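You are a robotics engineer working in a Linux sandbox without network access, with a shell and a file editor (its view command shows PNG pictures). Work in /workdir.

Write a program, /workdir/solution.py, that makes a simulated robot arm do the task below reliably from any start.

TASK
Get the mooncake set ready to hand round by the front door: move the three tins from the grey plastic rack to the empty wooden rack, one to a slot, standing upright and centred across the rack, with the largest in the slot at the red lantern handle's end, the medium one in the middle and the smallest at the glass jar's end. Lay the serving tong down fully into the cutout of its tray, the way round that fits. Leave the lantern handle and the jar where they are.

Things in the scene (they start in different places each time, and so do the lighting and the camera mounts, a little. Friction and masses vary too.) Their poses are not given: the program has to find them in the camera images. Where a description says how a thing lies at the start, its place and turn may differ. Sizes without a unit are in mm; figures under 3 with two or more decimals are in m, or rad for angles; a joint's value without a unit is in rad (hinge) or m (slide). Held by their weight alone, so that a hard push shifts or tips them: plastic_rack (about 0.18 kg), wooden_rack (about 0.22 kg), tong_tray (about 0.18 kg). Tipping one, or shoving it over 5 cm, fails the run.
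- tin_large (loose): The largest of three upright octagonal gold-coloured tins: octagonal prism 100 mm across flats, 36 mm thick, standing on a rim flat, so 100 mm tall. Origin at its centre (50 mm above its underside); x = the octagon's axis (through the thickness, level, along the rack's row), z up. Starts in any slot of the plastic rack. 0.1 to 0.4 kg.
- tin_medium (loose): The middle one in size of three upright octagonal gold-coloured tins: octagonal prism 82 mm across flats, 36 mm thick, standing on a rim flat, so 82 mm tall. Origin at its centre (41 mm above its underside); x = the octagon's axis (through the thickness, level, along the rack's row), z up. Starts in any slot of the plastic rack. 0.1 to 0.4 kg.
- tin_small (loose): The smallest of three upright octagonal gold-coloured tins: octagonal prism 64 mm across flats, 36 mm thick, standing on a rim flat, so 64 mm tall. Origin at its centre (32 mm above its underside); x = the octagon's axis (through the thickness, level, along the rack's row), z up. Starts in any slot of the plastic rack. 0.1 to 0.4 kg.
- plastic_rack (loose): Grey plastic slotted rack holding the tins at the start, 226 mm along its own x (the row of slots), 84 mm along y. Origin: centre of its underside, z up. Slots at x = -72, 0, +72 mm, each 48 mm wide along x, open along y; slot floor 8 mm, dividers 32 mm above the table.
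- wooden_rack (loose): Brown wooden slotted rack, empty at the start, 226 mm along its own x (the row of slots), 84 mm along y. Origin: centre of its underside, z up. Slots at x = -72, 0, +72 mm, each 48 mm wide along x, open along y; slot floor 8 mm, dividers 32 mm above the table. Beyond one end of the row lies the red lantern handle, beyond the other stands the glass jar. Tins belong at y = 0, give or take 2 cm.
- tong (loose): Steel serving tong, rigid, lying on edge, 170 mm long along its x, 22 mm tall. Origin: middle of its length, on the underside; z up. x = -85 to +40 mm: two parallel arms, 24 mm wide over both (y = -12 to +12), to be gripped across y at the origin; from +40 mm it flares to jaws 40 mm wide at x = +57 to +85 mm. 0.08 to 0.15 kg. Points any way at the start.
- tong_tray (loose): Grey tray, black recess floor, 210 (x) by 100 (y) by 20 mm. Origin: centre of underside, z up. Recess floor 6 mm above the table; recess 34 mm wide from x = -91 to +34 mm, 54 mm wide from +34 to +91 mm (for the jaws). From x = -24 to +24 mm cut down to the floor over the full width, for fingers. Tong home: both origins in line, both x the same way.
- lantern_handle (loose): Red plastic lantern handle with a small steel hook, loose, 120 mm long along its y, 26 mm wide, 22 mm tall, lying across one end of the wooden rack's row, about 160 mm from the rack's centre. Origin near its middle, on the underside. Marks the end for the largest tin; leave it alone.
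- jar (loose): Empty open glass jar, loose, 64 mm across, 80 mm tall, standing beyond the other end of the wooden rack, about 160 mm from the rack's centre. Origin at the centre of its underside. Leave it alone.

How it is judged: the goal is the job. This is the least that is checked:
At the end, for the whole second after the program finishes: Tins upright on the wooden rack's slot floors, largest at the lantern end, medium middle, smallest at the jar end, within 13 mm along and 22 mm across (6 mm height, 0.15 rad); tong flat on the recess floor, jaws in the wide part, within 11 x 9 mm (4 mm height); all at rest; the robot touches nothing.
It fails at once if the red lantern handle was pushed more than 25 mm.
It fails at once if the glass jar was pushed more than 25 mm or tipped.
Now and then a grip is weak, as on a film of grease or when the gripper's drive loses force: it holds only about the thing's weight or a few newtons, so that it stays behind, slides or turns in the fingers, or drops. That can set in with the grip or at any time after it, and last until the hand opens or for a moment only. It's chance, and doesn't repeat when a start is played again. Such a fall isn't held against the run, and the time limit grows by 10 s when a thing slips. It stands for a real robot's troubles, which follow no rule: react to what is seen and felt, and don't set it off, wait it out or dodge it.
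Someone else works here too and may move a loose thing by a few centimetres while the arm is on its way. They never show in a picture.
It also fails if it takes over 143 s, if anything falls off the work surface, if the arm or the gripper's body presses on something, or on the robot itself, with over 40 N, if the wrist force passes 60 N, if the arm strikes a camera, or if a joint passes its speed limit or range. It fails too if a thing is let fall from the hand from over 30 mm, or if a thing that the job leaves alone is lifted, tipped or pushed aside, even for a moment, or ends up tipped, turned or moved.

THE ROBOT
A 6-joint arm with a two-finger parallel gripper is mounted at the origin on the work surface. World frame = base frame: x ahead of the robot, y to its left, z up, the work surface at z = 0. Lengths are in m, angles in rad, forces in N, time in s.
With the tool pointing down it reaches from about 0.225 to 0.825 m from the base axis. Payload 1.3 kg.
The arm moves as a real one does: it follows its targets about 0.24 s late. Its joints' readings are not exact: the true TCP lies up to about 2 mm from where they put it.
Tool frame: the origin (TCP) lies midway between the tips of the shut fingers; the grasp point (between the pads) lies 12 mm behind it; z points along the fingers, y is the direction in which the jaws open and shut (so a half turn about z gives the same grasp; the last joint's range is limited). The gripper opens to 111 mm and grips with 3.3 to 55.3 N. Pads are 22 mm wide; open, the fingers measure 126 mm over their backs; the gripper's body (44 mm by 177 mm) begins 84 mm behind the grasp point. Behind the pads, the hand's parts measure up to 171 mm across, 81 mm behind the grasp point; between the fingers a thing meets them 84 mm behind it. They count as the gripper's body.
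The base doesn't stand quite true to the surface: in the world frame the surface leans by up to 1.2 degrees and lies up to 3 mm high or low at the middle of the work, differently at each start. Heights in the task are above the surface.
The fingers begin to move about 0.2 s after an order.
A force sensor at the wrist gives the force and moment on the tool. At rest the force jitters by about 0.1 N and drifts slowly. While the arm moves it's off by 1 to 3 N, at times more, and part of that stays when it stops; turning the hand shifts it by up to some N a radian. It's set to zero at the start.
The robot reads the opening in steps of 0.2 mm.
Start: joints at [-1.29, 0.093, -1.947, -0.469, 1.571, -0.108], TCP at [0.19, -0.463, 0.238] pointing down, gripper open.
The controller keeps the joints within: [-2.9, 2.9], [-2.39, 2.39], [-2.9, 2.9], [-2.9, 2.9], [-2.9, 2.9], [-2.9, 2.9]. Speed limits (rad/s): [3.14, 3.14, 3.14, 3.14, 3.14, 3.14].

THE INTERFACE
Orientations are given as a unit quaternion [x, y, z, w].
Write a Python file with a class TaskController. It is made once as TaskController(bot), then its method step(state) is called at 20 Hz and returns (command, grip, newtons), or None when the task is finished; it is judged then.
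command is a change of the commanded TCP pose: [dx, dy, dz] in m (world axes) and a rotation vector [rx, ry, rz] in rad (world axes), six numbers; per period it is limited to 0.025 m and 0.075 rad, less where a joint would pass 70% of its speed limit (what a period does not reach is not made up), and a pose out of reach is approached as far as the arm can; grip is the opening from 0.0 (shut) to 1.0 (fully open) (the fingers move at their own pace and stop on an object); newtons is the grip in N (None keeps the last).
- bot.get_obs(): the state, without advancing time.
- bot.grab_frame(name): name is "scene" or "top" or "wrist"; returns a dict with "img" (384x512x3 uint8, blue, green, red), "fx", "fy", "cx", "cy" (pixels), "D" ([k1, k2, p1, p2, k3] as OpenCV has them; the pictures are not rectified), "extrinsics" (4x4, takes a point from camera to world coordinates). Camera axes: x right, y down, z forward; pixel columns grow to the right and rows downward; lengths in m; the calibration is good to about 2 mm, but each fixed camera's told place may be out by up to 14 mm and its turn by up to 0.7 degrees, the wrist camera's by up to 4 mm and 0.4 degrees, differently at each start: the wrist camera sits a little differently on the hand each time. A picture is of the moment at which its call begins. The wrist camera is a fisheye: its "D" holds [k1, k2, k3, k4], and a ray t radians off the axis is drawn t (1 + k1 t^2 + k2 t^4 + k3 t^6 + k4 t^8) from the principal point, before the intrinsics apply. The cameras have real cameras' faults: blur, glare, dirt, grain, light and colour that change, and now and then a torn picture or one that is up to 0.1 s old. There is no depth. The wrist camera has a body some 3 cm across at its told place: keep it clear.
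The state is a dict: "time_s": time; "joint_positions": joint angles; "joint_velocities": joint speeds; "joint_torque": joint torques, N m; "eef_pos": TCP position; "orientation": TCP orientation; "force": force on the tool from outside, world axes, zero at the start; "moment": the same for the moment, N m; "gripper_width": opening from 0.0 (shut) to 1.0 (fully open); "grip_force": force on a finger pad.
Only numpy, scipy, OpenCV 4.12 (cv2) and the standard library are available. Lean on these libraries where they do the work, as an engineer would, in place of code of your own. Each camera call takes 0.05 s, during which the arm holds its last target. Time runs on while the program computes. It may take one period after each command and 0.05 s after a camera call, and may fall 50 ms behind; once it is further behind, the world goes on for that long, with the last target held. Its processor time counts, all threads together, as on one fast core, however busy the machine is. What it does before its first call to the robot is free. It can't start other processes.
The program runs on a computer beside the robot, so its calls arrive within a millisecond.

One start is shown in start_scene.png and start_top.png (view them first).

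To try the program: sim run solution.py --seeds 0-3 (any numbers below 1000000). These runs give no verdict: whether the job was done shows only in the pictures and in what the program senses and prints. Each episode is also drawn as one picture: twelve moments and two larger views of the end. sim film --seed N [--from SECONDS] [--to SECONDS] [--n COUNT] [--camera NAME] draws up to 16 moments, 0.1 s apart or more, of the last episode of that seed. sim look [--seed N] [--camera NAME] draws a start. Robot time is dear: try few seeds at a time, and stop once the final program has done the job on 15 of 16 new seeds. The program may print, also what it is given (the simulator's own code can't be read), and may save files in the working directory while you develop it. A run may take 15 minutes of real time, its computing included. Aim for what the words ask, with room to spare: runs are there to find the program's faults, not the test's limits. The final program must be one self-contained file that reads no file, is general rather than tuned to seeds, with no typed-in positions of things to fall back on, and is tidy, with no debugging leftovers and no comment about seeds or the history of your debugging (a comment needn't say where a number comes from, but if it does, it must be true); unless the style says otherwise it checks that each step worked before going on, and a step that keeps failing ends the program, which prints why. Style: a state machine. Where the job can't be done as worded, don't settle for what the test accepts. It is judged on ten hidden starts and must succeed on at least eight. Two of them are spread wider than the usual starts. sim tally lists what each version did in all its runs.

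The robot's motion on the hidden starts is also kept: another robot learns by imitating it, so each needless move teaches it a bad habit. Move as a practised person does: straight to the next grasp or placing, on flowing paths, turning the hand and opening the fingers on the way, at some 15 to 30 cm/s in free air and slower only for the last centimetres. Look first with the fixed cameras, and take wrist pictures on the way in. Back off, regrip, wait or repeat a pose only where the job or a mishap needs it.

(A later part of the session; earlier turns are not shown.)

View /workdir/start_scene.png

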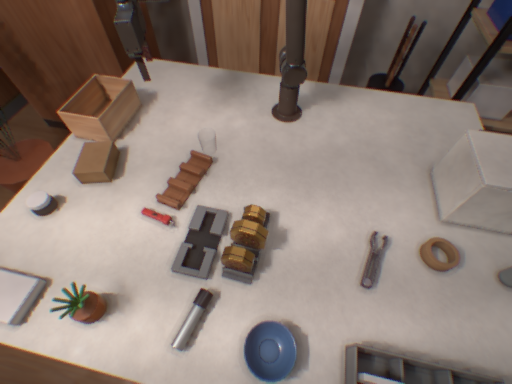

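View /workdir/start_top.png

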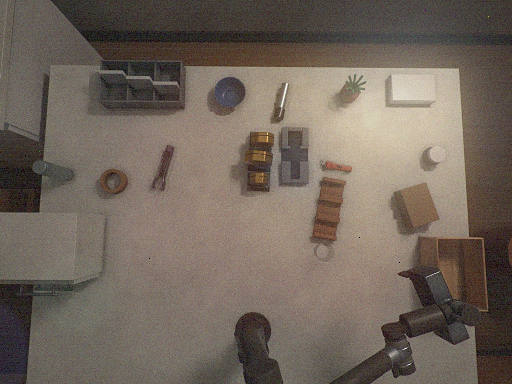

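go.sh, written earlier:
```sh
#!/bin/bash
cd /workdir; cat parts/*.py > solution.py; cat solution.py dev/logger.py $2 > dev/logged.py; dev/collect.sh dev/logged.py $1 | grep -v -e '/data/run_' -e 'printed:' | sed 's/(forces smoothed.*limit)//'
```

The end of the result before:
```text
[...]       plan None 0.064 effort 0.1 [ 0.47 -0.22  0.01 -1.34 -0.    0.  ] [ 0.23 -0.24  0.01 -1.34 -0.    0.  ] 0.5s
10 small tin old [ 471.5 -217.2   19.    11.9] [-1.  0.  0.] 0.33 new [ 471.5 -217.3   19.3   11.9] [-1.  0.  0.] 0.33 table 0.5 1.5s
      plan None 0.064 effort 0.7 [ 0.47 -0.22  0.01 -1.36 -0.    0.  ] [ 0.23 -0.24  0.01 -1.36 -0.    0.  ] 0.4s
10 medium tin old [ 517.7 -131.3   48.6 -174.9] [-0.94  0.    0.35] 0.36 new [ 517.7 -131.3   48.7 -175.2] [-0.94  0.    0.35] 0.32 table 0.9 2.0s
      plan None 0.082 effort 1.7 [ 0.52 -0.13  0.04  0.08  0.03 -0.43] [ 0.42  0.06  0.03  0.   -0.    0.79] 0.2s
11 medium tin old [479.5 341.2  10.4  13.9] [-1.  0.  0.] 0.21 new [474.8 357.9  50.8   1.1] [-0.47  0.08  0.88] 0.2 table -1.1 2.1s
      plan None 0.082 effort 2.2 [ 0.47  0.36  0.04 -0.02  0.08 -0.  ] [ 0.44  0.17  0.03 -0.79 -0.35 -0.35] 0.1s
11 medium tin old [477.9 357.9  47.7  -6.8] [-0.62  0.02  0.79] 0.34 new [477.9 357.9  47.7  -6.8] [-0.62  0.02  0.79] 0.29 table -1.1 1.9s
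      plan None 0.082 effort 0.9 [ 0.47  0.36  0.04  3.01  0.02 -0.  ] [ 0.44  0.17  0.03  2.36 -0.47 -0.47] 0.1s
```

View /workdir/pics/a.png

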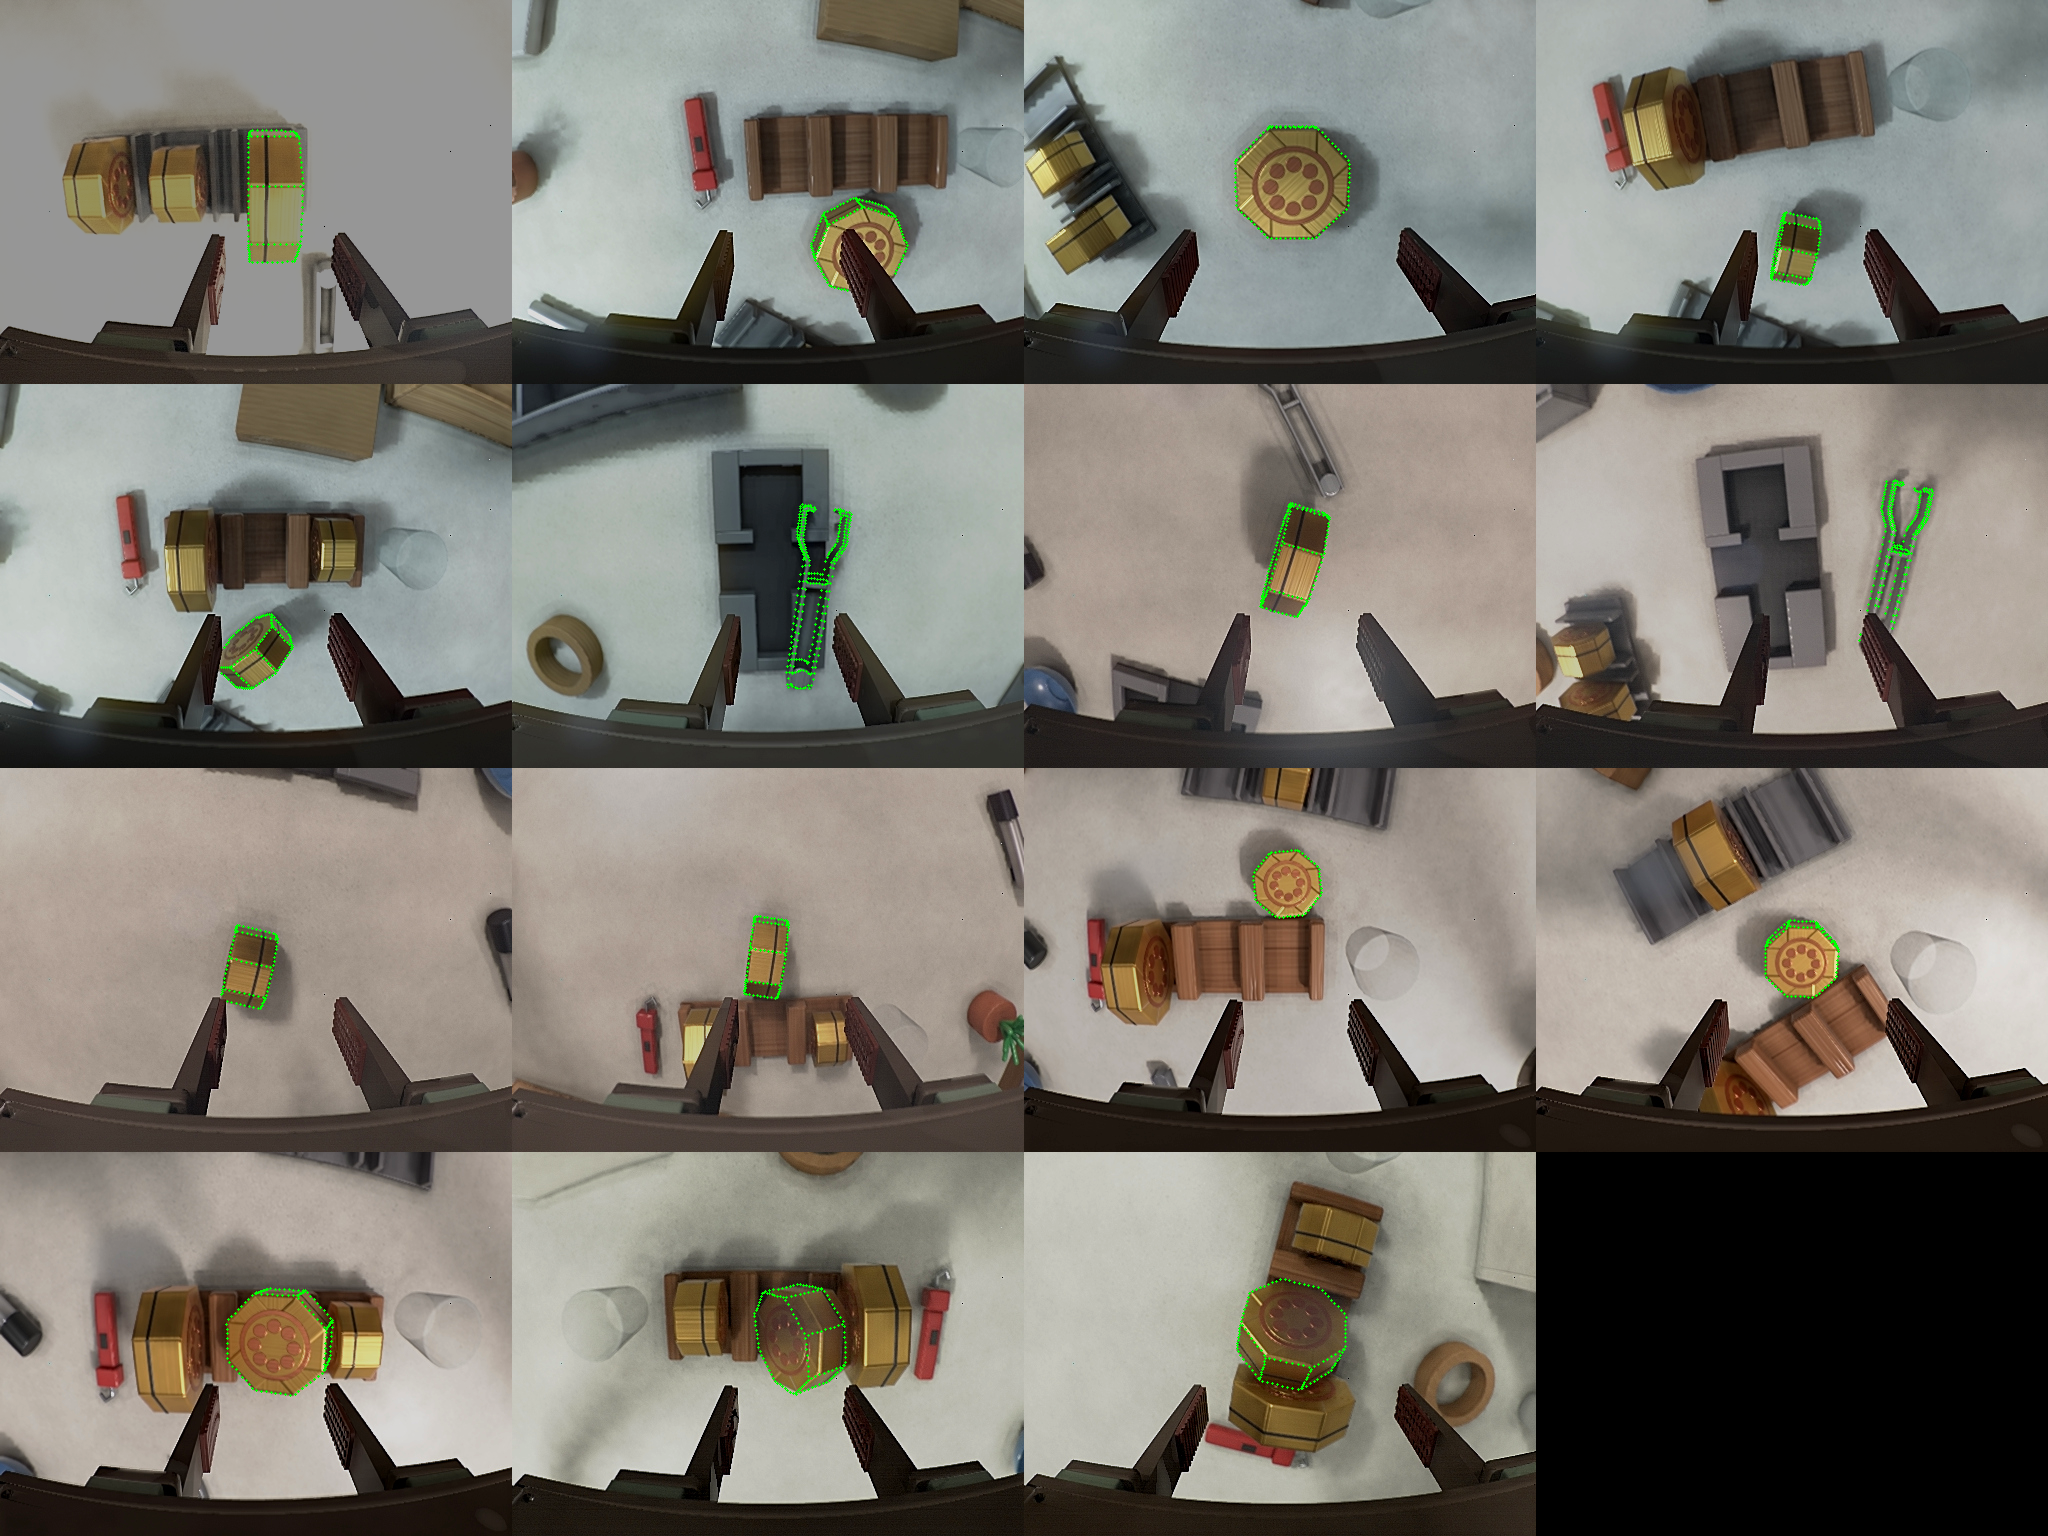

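```bash
cd /workdir && cat > /tmp/e.py <<'E'
import sys,re; sys.path.insert(0,'dev'); from ed import sub
s=open('parts/f_ctrl.py').read()
a=s.index('    def find(self'); b=s.index('    def leave(')
s=s[:a]+'''    def find(self, fresh):
        """Opens the hand, goes above where the thing should be and looks; if in vain, again from another side."""
        name, arm, world = self.job.name, self.arm, self.world
        near, problem = world.poses[name][:3, 3], f"the {name} is not in view"
        if fresh:
            self.opening = max(self.job.opening, arm.opening)
            self.goal = np.r_[near[:2], world.table(near) + 0.15, arm.actual[3], 0, 0]
            last_joint = np.clip(self.goal[3] - base_angle(self.goal), -2.7, 2.7)
            self.goal[3] = base_angle(self.goal) + last_joint - np.copysign(0.9 * (self.vain_looks > 0), last_joint)
        if arm.opening < self.opening - 5 * MM and self.elapsed < 0.5:
            return None
        self.travel(self.goal, hand_points(self.opening), None, self.goal[2], at_least=self.goal[2])
        there = np.linalg.norm((arm.actual - self.goal) * LEVER) < 8 * MM and arm.actual[2] > self.goal[2] - 10 * MM
        if self.elapsed < (1 if there else 6):
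            return None
        view, hand = self.wrist_view()
        tins = [(MODELS[tin], world.poses[tin]) for tin in TIN_SIZE if tin != name]
        if name == TONG:
            T, merit = fit_fallen_tong(view, near, world.table(near), hand + tins)
        else:
            spot = gold_spot(view, hand + tins, near)
            spot = np.r_[near[:2], world.table(near) + 35 * MM] if spot is None else spot
            T, merit = fit_fallen_tin(view, name, spot, world.table(near), hand + world.solids(without=[name]))
        if merit > 0.23:
            world.poses[name], self.vain_looks = T, 0
            if is_home(world, name, T):
                self.todo.remove(name)
            return State.CHOOSE
        views = self.fixed_views()
        if name == TONG:
            spots = [guess[:3, 3] for guess in propose(TONG, views, [world.poses] * 2)[0]]
        else:
            spots = [spot for spot in (gold_spot(view, tins, near) for view in views) if spot is not None]
        if merit < 0.18 and spots:
            T = level(*spots[self.vain_looks % len(spots)])
        world.poses[name] = T
        self.vain_looks += 1
        return self.retry(problem, State.FIND, 6)

'''+s[b:]
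s=s.replace('''        near, problem = world.poses[name][:3, 3], f"the {name} is not in view"''','''        near = world.poses[name][:3, 3]''').replace('self.retry(problem, State.FIND, 6)','self.retry(f"the {name} is not clearly in view", State.FIND, 6)')
s=s.replace('''        self.votes = 0.0                    # evidence that the tong points the other way
''','''        self.votes = 0.0                    # evidence that the tong points the other way
        self.vain_looks = 0
''')
open('parts/f_ctrl.py','w').write(s)
E
python3 /tmp/e.py; dev/go.sh 11,12 dev/slide.py
```

```text
seed 11: ran (48.13 s, 0.58 s of it while the program computed)
  peaks : {'wrist_N': 8.77, 'joint_speed': 0.46}
    LOOSEN large tin 4.6
    LOOSEN tong 12.5
    LOOSEN small tin 19.8
    LOOSEN medium tin 28.8
    29.2 s: the medium tin slipped out of the fingers.
    reach@0.0 grip@3.2 carry@3.6 set_d@6.6 relea@7.6 check@7.8 reach@8.0 grip@11.1 carry@11.5 set_d@14.3 relea@14.8 check@15.0 reach@15.2 grip@17.6 carry@18.0 set_d@21.4 relea@22.4 check@22.6 reach@22.8 grip@26.1 carry@26.5 find@29.2 reach@30.8 grip@33.9 carry@34.3 set_d@37.0 relea@37.8 check@38.1 reach@38.2 grip@41.3 carry@41.7 set_d@44.4 relea@45.5 check@45.8 leave@45.9 done@46.7 todo []
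seed 12: ran (66.88 s, 1.83 s of it while the program computed)
  peaks : {'wrist_N': 9.24, 'joint_speed': 0.49}
    LOOSEN tong 6.1
    10.0 s: the tong does not lie as it should.
    LOOSEN large tin 15.3
    15.7 s: the large tin slipped out of the fingers.
    LOOSEN small tin 38.2
    LOOSEN medium tin 46.3
    46.8 s: the medium tin slipped out of the fingers.
    reach@0.0 grip@4.4 carry@4.8 set_d@8.4 relea@8.9 check@9.1 find@10.0 reach@11.0 grip@13.9 carry@14.3 find@15.7 reach@17.6 grip@20.6 carry@20.9 set_d@24.2 relea@25.1 check@25.4 reach@25.5 grip@28.8 carry@29.2 set_d@31.8 relea@32.8 check@33.1 reach@33.2 grip@36.4 carry@36.8 set_d@39.9 relea@40.7 check@41.0 reach@41.1 grip@43.9 carry@44.3 find@46.8 reach@48.4 grip@52.0 carry@52.4 set_d@56.1 relea@56.9 check@57.2 reach@57.3 grip@60.5 carry@60.9 set_d@63.7 relea@64.5 check@64.7 leave@64.9 done@65.5 todo []
seed 11 drawn, picture: /workdir/pics/film_76_11.png
seed 12 drawn, picture: /workdir/pics/film_76_12.png
2 run
```

```bash
cd /workdir/dev; python3 t23.py 12; cp ../pics/a.png ../pics/b.png;  python3 t23.py 11; python3 - <<'E'
import cv2,numpy as np
a,b=cv2.imread('../pics/a.png'),cv2.imread('../pics/b.png'); cv2.imwrite('../pics/b.png',np.vstack([b,a]))
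E
cd ..; python3 dev/ends.py 11 12; python3 dev/tr.py 12 6 10.1 f | cut -c1-150; python3 dev/tr.py 12 8.3 9.2 | cut -c1-150|tail -18
```

View /workdir/pics/a.png

View /workdir/pics/b.png

```text
11.0 tong [470.7 147.9   4.3   1.3] [0. 0. 1.] 0.37
17.6 large tin [530.9  12.1  28.6   3.3] [-1.  0.  0.] 0.31
48.4 medium tin [544.6 319.5  45.5  33.4] [-1.  0.  0.] 0.39
30.8 medium tin [480.9 361.9  47.4  -7.7] [-0.68  0.01  0.74] 0.31
      6.34 hand [-3.7  0.2  1.8] [ 0.01  0.   -1.  ] q 0.34 0
      6.84 hand [-3.7  0.3  7.4] [ 0.01  0.   -1.  ] q 0.30 0
      7.09 hand [-4.   0.2 10. ] [ 0.01  0.   -1.  ] q 0.32 0
      7.09 fit CARRY tong [470.6 148.3   2.6   1.1] q 0.35 195ms
      7.24 hand [-4.6 -0.1 10. ] [ 0.06  0.   -1.  ] q 0.30 0
      7.24 fit CARRY tong [470.1 147.9   2.3   1.2] q 0.36 191ms
      7.39 hand [-4.6 -0.1 10. ] [ 0.06  0.   -1.  ] q 0.30 0
      7.39 fit CARRY tong [469.8 147.9   1.4   1.3] q 0.36 151ms
      7.54 hand [-4.9 -0.2  9.9] [ 0.08  0.   -1.  ] q 0.30 0
      7.54 fit CARRY tong [469.6 147.3   0.9   1.1] q 0.36 211ms
      7.69 hand [-5.2 -0.3 10.7] [ 0.08  0.   -1.  ] q 0.31 0
      7.69 fit CARRY tong [469.3 146.8   0.6   1. ] q 0.37 12ms
      7.84 hand [-5.2 -0.3 10.5] [ 0.08  0.   -1.  ] q 0.32 0
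      7.84 fit CARRY tong [469.2 146.5   0.8   0.9] q 0.37 12ms
      7.99 hand [-5.2 -0.3 10.5] [ 0.08  0.   -1.  ] q 0.37 0
      7.99 fit CARRY tong [469.2 146.7   1.2   0.8] q 0.36 11ms
      8.14 hand [-5.2 -0.3  9.9] [ 0.09  0.   -1.  ] q 0.34 0
      8.14 fit CARRY tong [469.1 146.5   1.4   0.7] q 0.37 11ms
      8.29 hand [-5.2 -0.3  9.9] [ 0.09  0.   -1.  ] q 0.36 0
      8.29 fit CARRY tong [469.  146.6   1.4   0.8] q 0.39 4ms
      9.14 fit CHECK tong [470.9 147.3  24.9   0.9] q 0.40 139ms
      9.29 fit CHECK tong [470.9 147.3  26.    0.9] q 0.40 139ms
      9.44 fit CHECK tong [471.2 147.4  27.4   0.9] q 0.42 135ms
      9.59 fit CHECK tong [471.3 147.8  29.4   0.9] q 0.40 195ms
      9.74 fit CHECK tong [470.6 148.3  34.9   0.9] q 0.38 203ms
      9.89 fit CHECK tong [470.5 148.4  34.3   1. ] q 0.34 20ms
      10.04 fit CHECK tong [470.5 148.7  36.7   1.1] q 0.35 20ms
8.39 SET_D [473.4 146.6  36.6   0.8] [474.7 145.2  54.    1.1] tr [ 0.6 -4.   3.9] F [ 0.8 -0.7 -1.6] w22.9 g22 4ms
8.44 SET_D [473.4 146.6  33.6   0.8] [474.5 145.   50.6   1. ] tr [ 0.7 -4.2  4. ] F [ 0.3 -0.5 -1.5] w22.9 g22 2ms
8.49 SET_D [473.4 146.6  30.6   0.8] [474.6 145.2  47.8   0.9] tr [ 0.8 -4.3  4. ] F [ 0.7 -0.2 -1.4] w22.9 g22 1ms
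8.54 SET_D [473.4 146.6  27.6   0.8] [474.4 145.6  44.8   1. ] tr [ 0.8 -4.4  4. ] F [ 0.6 -0.5 -1.3] w22.9 g22 1ms
8.59 SET_D [473.3 146.6  25.1   0.8] [473.7 145.9  41.3   1.1] tr [ 0.8 -4.4  3.9] F [ 0.3 -0.7 -1.7] w22.9 g22 2ms
8.64 SET_D [473.3 146.6  23.    0.8] [473.  146.2  37.7   1.2] tr [ 0.7 -4.4  3.8] F [ 0.4 -0.4 -1.4] w22.9 g22 1ms
8.69 SET_D [473.3 146.6  21.3   0.8] [472.4 146.5  34.3   1.3] tr [ 0.5 -4.3  3.6] F [ 0.3 -0.4 -1.4] w22.9 g22 4ms
8.74 SET_D [473.3 146.6  20.    0.8] [472.1 146.8  31.2   1.4] tr [ 0.3 -4.3  3.4] F [ 0.6 -0.2 -0.8] w22.9 g22 2ms
8.79 SET_D [473.3 146.6  19.1   0.8] [472.2 147.1  28.7   1.5] tr [ 0.1 -4.2  3.3] F [ 0.8 -0.4  0.3] w22.9 g22 1ms
8.84 SET_D [473.3 146.6  18.3   0.8] [472.3 147.3  26.5   1.6] tr [ 0.  -4.1  3.2] F [ 0.6 -0.3  0.8] w22.7 g22 1ms
8.89 RELEA [472.4 147.5  24.5   1.7] [472.4 147.5  24.5   1.7] tr [-0.1 -3.9  3.1] F [-3.7 -0.6  7.9] w22.7 g22 2ms
8.94 RELEA [472.4 147.5  24.5   1.7] [473.7 147.6  24.4   1.7] tr [-0.1 -3.9  3.1] F [-1.8 -0.6  8.8] w22.7 g22 2ms
8.99 RELEA [472.4 147.5  24.5   1.7] [474.4 147.6  24.4   1.7] tr [-0.1 -3.9  3.1] F [-1.7 -0.3 10.4] w22.7 g22 1ms
9.04 RELEA [472.4 147.5  24.5   1.7] [474.4 147.6  24.4   1.7] tr [-0.1 -3.9  3.1] F [-1.1 -0.3  9.3] w22.7 g22 1ms
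9.09 RELEA [472.4 147.5  24.5   1.7] [474.4 147.6  24.4   1.7] tr [-0.1 -3.9  3.1] F [-0.7 -0.3  8.8] w22.7 g22 1ms
      9.14 fit CHECK tong [470.9 147.3  24.9   0.9] q 0.40 139ms
9.14 CHECK [472.4 147.5  34.5   1.7] [473.  147.4  22.8   1.8] tr [-5.8 -5.7  3.1] F [ 1.5 -0.5  0.2] w26.1 g0 158ms
```

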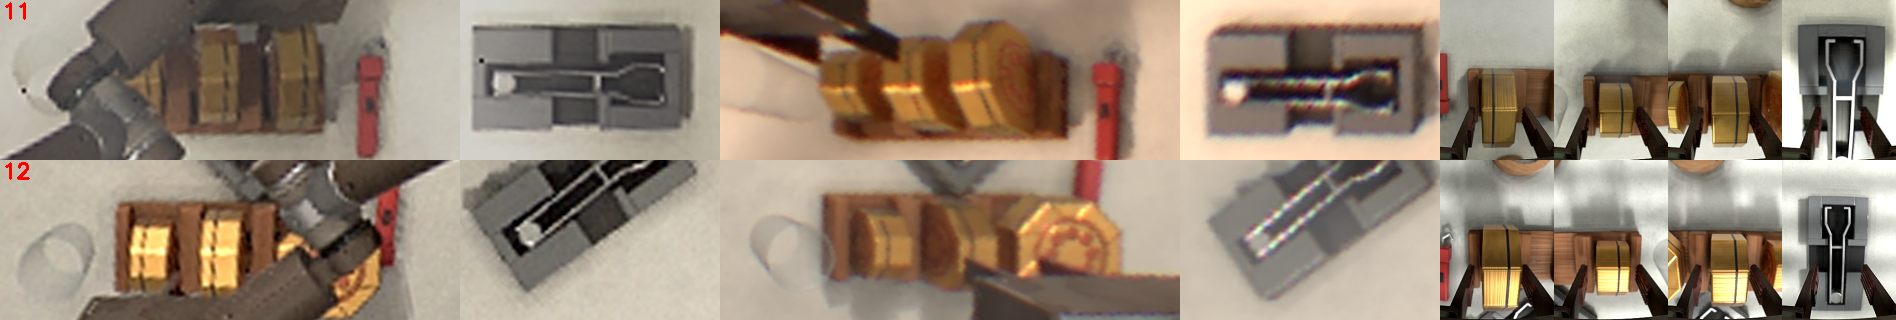

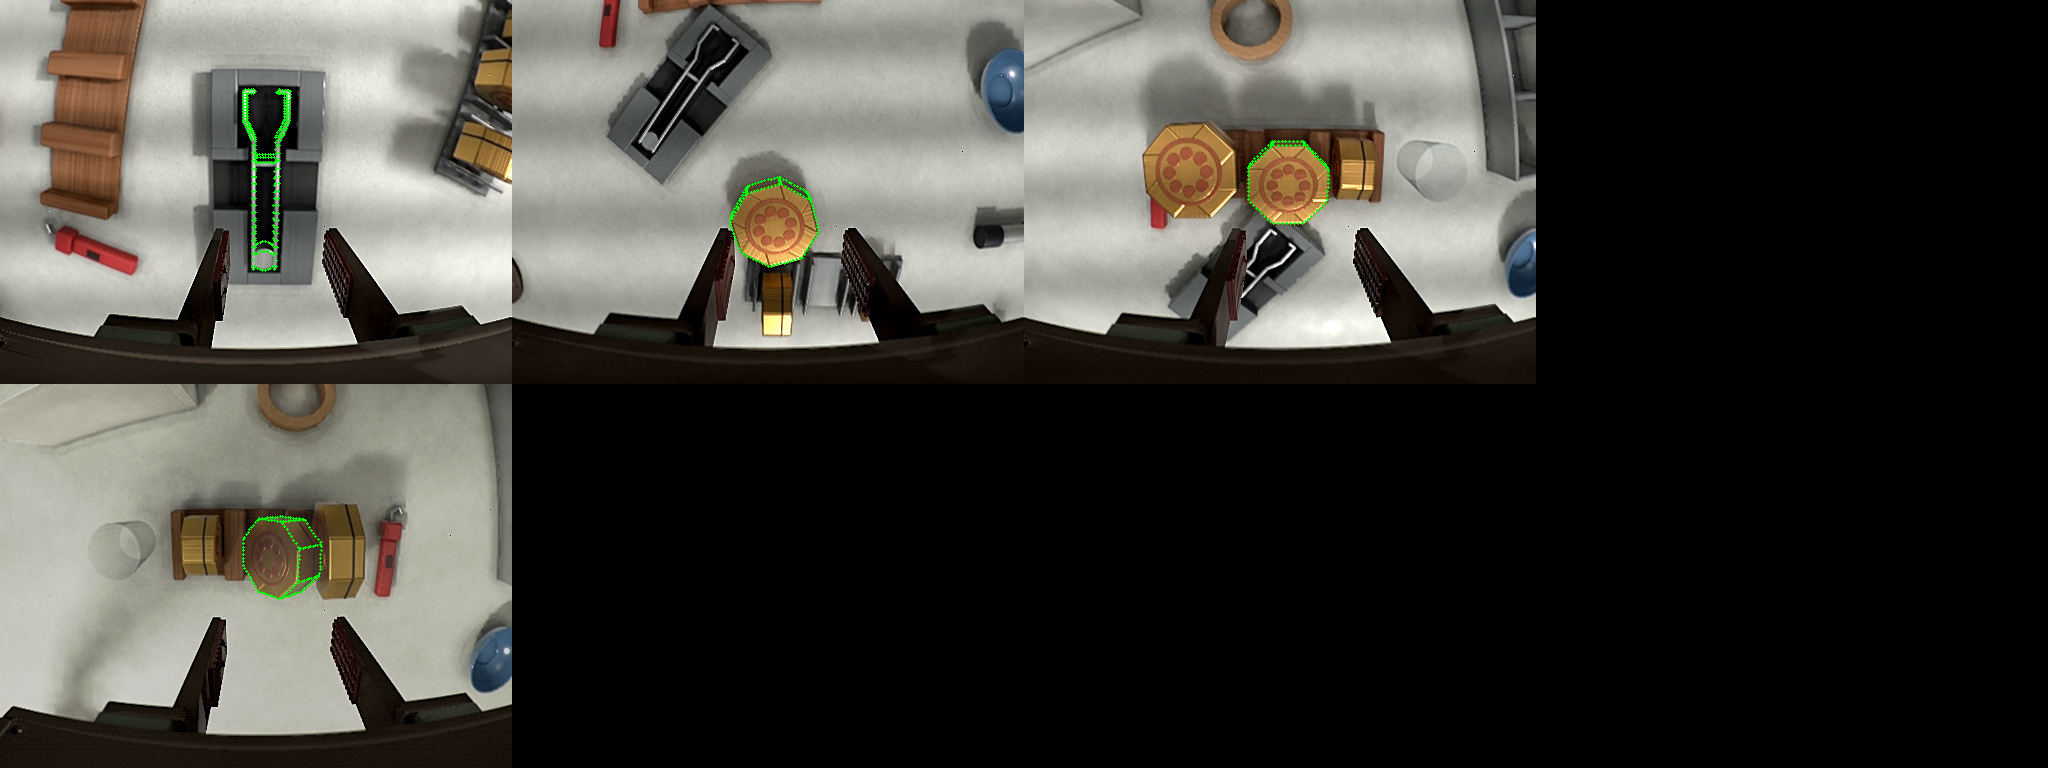

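```bash
cd /workdir/dev; cat > t24.py <<'E'
from lib import *
ims=[]
for s in (12,11,10,9,7,0,46,48):
  for i,f in enumerate([f for f in fits(s) if f['state']=='CHECK' and f['name']==TONG]):
    v=mkview(f); W=World(f['poses'],None); T0=f['poses'][TRAY]@home(TONG)[1]
    oth=f['hand']+W.solids([TONG])
    a=refine(v,MODELS[TONG],T0,oth,resting(.004,.03)); b=refine(v,MODELS[TONG],f['T'],oth,resting(.004,.03))
    print(s,round(f['t'],2),'logged',show(np.linalg.inv(T0)@f['T']),round(f['q'],2),len(v.visible(MODELS[TONG],f['T'],oth)[0]),'home',show(np.linalg.inv(T0)@a[0]),round(a[1],2),len(v.visible(MODELS[TONG],a[0],oth)[0]))
    if s==12 and i in(0,5): ims+=[draw(f['frame']['img'],v,[(MODELS[TONG],T)],2,oth) for T in(f['T'],a[0])]
cv2.imwrite('/workdir/pics/a.png',grid(ims,2))
E
python3 t24.py
```

View /workdir/pics/a.png

```text
12 9.14 logged [ 1.8  0.7 17.6  0.1] 0.4 227 home [0.1 1.2 4.5 0.4] 0.33 224
12 9.29 logged [ 1.8  0.7 18.7  0.1] 0.4 228 home [0.1 1.1 4.5 0.4] 0.34 239
12 9.44 logged [ 1.8  0.7 18.7  0.1] 0.42 233 home [-0.2  1.   3.8  0.5] 0.33 253
12 9.59 logged [ 2.1  0.8 20.1  0.1] 0.4 252 home [0.2 1.3 4.4 0.5] 0.33 269
12 9.74 logged [ 2.1  1.2 22.   0.1] 0.38 270 home [1.1 1.2 2.3 0.6] 0.32 285
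12 9.89 logged [ 1.5  1.7 27.   0.2] 0.34 273 home [1.3 1.2 1.3 0.5] 0.33 287
12 10.04 logged [ 1.5  1.8 27.6  0.2] 0.35 276 home [1.6 1.2 0.4 0.6] 0.35 203
11 15.04 logged [ 2.3 -2.  -1.5  0.1] 0.39 164 home [ 0.8 -1.5  2.1 -0. ] 0.35 248
11 15.19 logged [ 2.5 -2.4 -2.5  0.2] 0.39 164 home [ 0.7 -1.5  2.2 -0. ] 0.34 247
10 59.19 logged [ 1.  -0.3 -2.2  0.4] 0.4 160 home [ 0.8 -0.2 -1.4  0.4] 0.37 160
10 59.34 logged [ 1.3 -0.4 -2.7  0.5] 0.4 164 home [ 0.1 -0.1  0.5  0.4] 0.36 183
9 25.38 logged [-0.2  1.6  2.   0.3] 0.39 196 home [-0.2  1.6  1.8  0.3] 0.4 191
9 25.53 logged [-0.8  2.   4.5  0.3] 0.38 215 home [0.1 1.5 1.2 0.4] 0.38 174
7 67.21 logged [ 0.8  0.7 -2.2  0.1] 0.42 160 home [ 0.2  1.  -0.2 -0. ] 0.4 165
7 67.36 logged [ 1.6  0.7 -3.1  0.1] 0.44 160 home [ 0.9  1.  -1.3 -0. ] 0.39 163
0 29.37 logged [-0.2  0.9 -0.3  0.2] 0.31 156 home [ 0.4  0.8 -1.   0.3] 0.34 156
0 29.52 logged [1.2 5.4 0.2 0. ] 0.3 159 home [0.6 1.9 2.8 0.1] 0.2 232
0 29.67 logged [-0.9  4.4  0.2  0.2] 0.28 167 home [ 0.2  0.4 -1.5  1.1] 0.21 160
46 7.44 logged [ 1.2 -1.  -0.7 -0.3] 0.34 163 home [ 0.6 -0.7  0.9 -0.2] 0.36 172
46 7.59 logged [ 1.4 -1.1 -0.7 -0.3] 0.34 165 home [ 0.7 -0.7  0.8 -0.3] 0.36 163
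48 9.39 logged [-4.6 -4.1  2.5  0. ] 0.32 146 home [ 0.2 -0.6  0.8  0. ] 0.31 144
48 9.54 logged [0.4 0.3 3.2 0. ] 0.35 155 home [ 0.2 -0.6  0.9  0. ] 0.31 140
48 9.69 logged [0.1 0.2 3.  0. ] 0.37 167 home [ 0.1 -0.5  0.6 -0.1] 0.31 148
```

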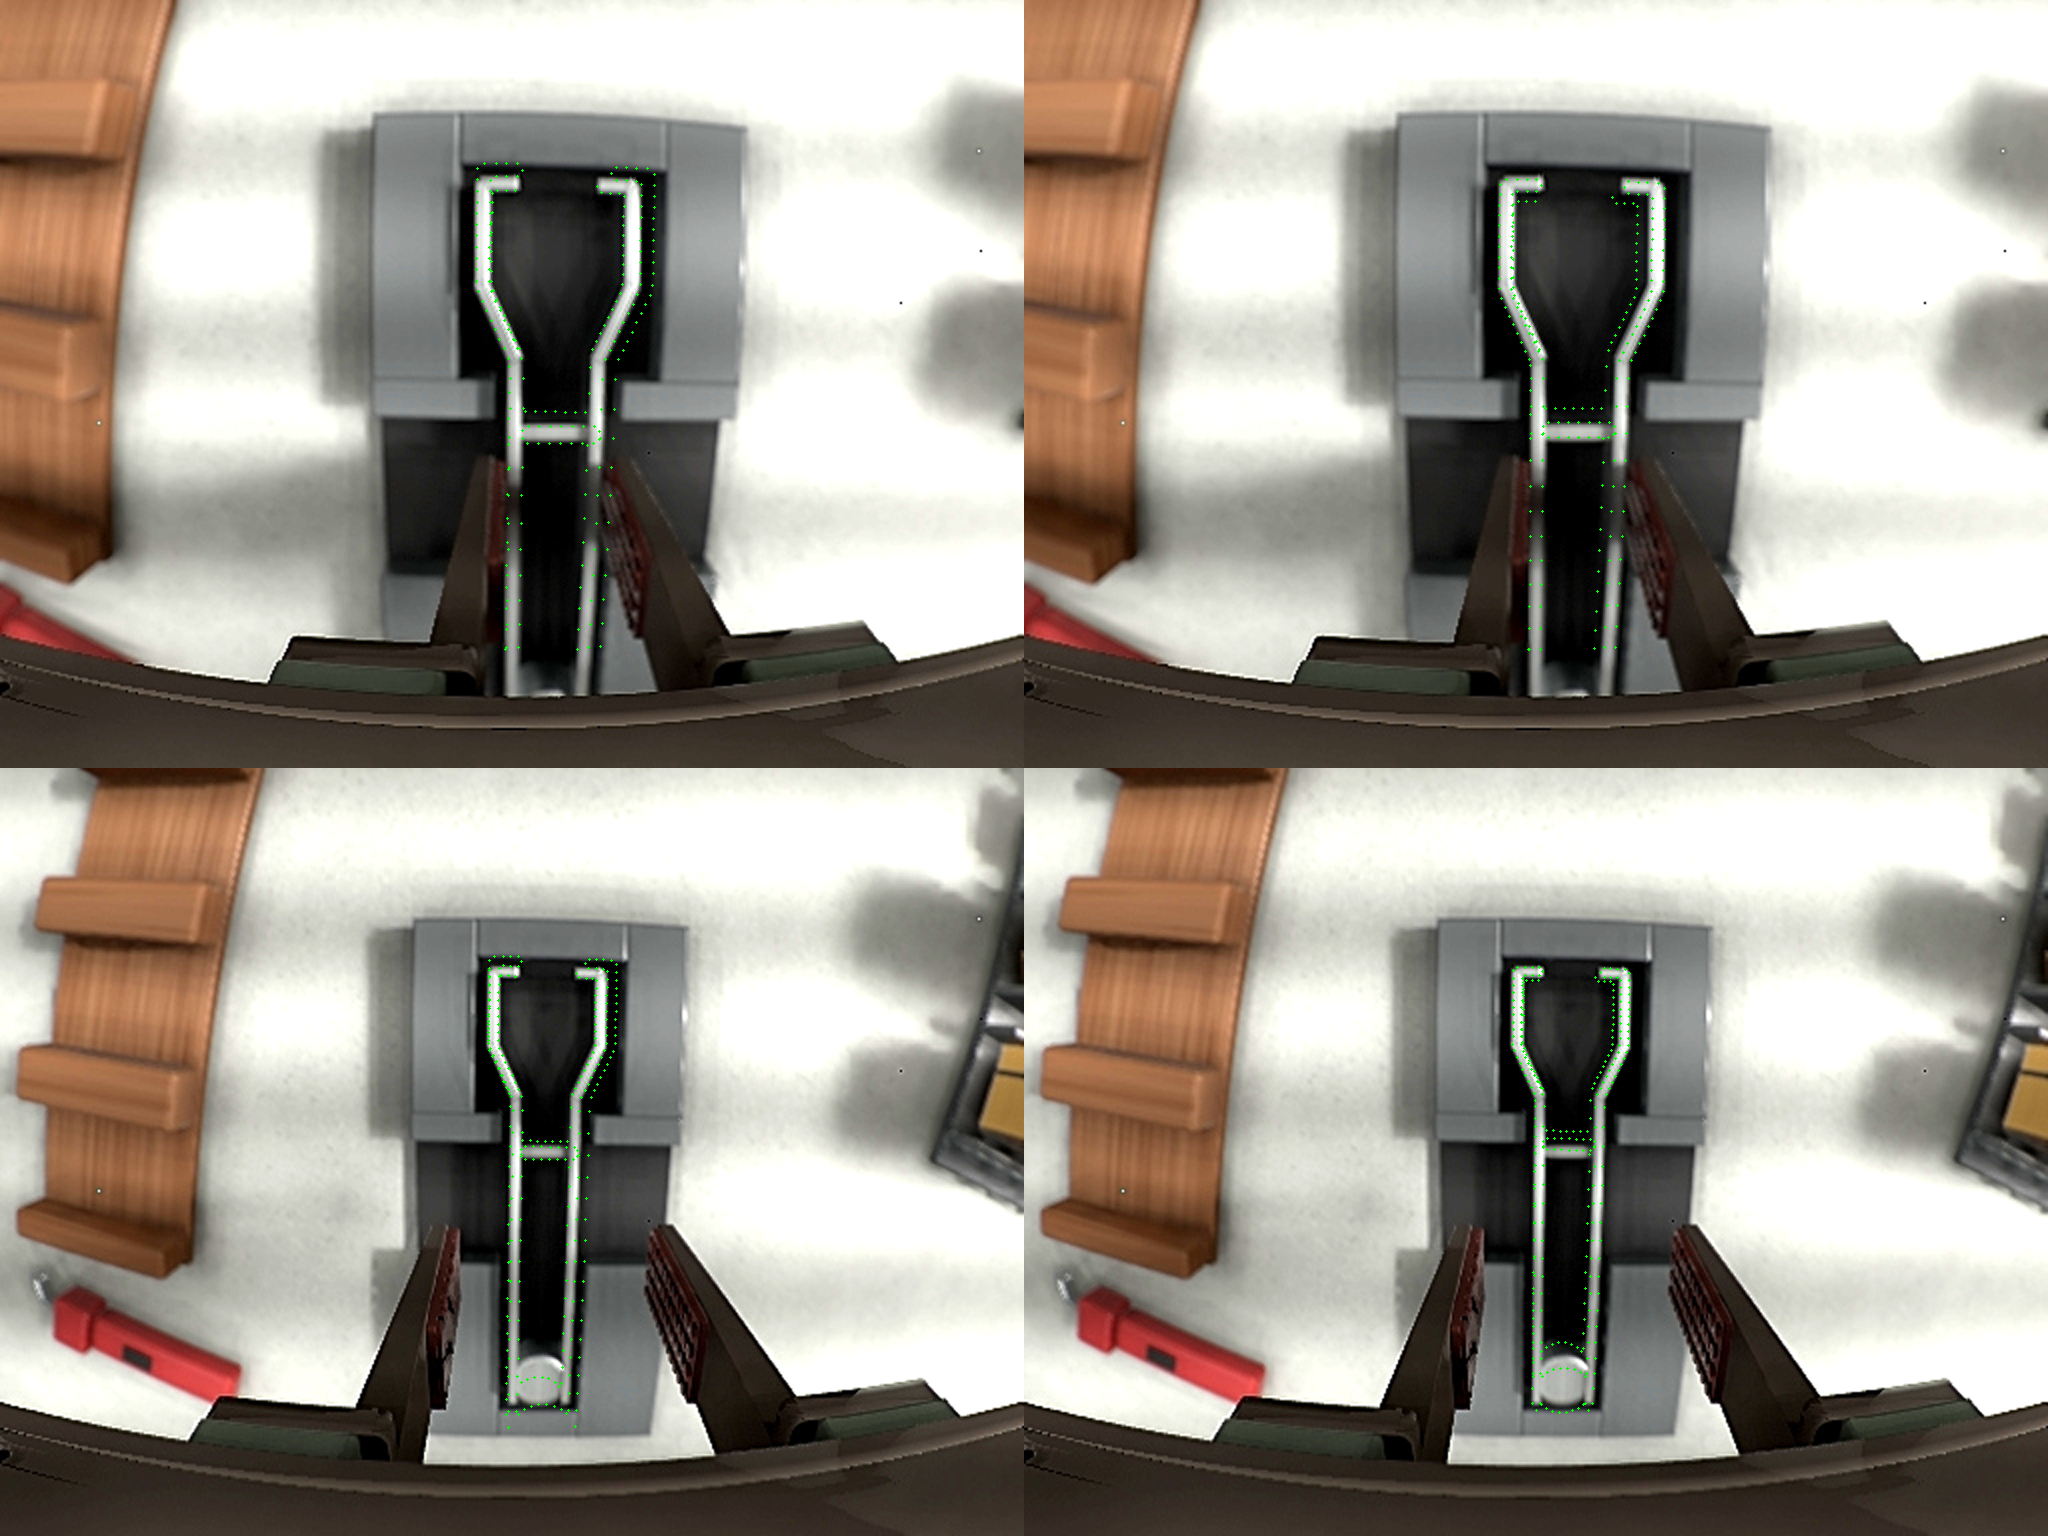

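```bash
cd /workdir/dev; export OPENBLAS_NUM_THREADS=1; python3 bench.py "(0,46,48,49,6,5,4,7,9,10,11,12)" tong 5; cat > bench2.py <<'E'
from bench import *
m=S.MODELS[TONG]; k=m.points[:,2]>0.011; m.points,m.tangents=m.points[k],m.tangents[k]
bench((0,46,48,49,6,5,4,7,9,10,11,12),['tong'],5)
for s in (12,11,10,9,7,0,46,48):
  F=[f for f in fits(s) if f['state']=='CHECK' and f['name']==TONG]; T0=F[0]['poses'][TRAY]@home(TONG)[1]; tr=Track(m,T0)
  for f in F[:4]:
    tr.follow(mkview(f),f['hand']+World(f['poses'],None).solids([TONG]),tilt=.03); print(s,show(np.linalg.inv(T0)@tr.T),'tilt %.3f'%tilt_of(tr.T),round(tr.agreement,2))
E
python3 bench2.py
```

```text
tong 198 bad 0.157 gross 0.000 p50 [0.3 0.2 0.8 0.1] p90 [1.7 1.  4.1 0.5] q [0.25 0.29 0.32]
    49 [20.38 -5.62  2.64  5.26 -0.8   0.26]
tong 198 bad 0.162 gross 0.000 p50 [0.2 0.2 0.9 0.1] p90 [1.9 0.9 4.6 0.8] q [0.26 0.28 0.34]
    7 [58.31 -5.86  3.43 -5.58 -1.46  0.3 ]
12 [3.8 1.  3.7 0.5] tilt 0.006 0.36
12 [3.9 1.1 3.5 0.5] tilt 0.016 0.36
12 [3.8 1.  3.5 0.5] tilt 0.016 0.37
12 [ 3.1  0.9 -0.5  0.6] tilt 0.024 0.38
11 [ 4.2 -1.5  3.2  0.1] tilt 0.010 0.39
11 [ 4.3 -1.4  3.1  0.1] tilt 0.018 0.39
10 [ 1.1 -0.3 -2.4  0.4] tilt 0.018 0.4
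10 [ 1.3 -0.4 -2.8  0.5] tilt 0.030 0.4
9 [-0.4  1.7  2.6  0.3] tilt 0.025 0.4
9 [-0.8  2.   4.4  0.3] tilt 0.050 0.4
7 [ 1.   0.6 -2.6  0.1] tilt 0.029 0.43
7 [ 1.6  0.6 -3.1  0.1] tilt 0.048 0.44
0 [ 0.8  0.4 -2.6  0.6] tilt 0.036 0.38
0 [ 2.7  5.1 -3.2  0.2] tilt 0.056 0.39
0 [ 0.7  4.1 -3.2  0.6] tilt 0.056 0.36
46 [ 1.1 -0.8 -0.8 -0.3] tilt 0.006 0.39
46 [ 1.6 -1.1 -1.8 -0.2] tilt 0.019 0.39
48 [-0.1 -0.7  1.2  0.1] tilt 0.032 0.34
48 [-0.3 -0.8  1.6  0.1] tilt 0.047 0.33
48 [-0.4 -0.7  1.6  0.1] tilt 0.047 0.34
```

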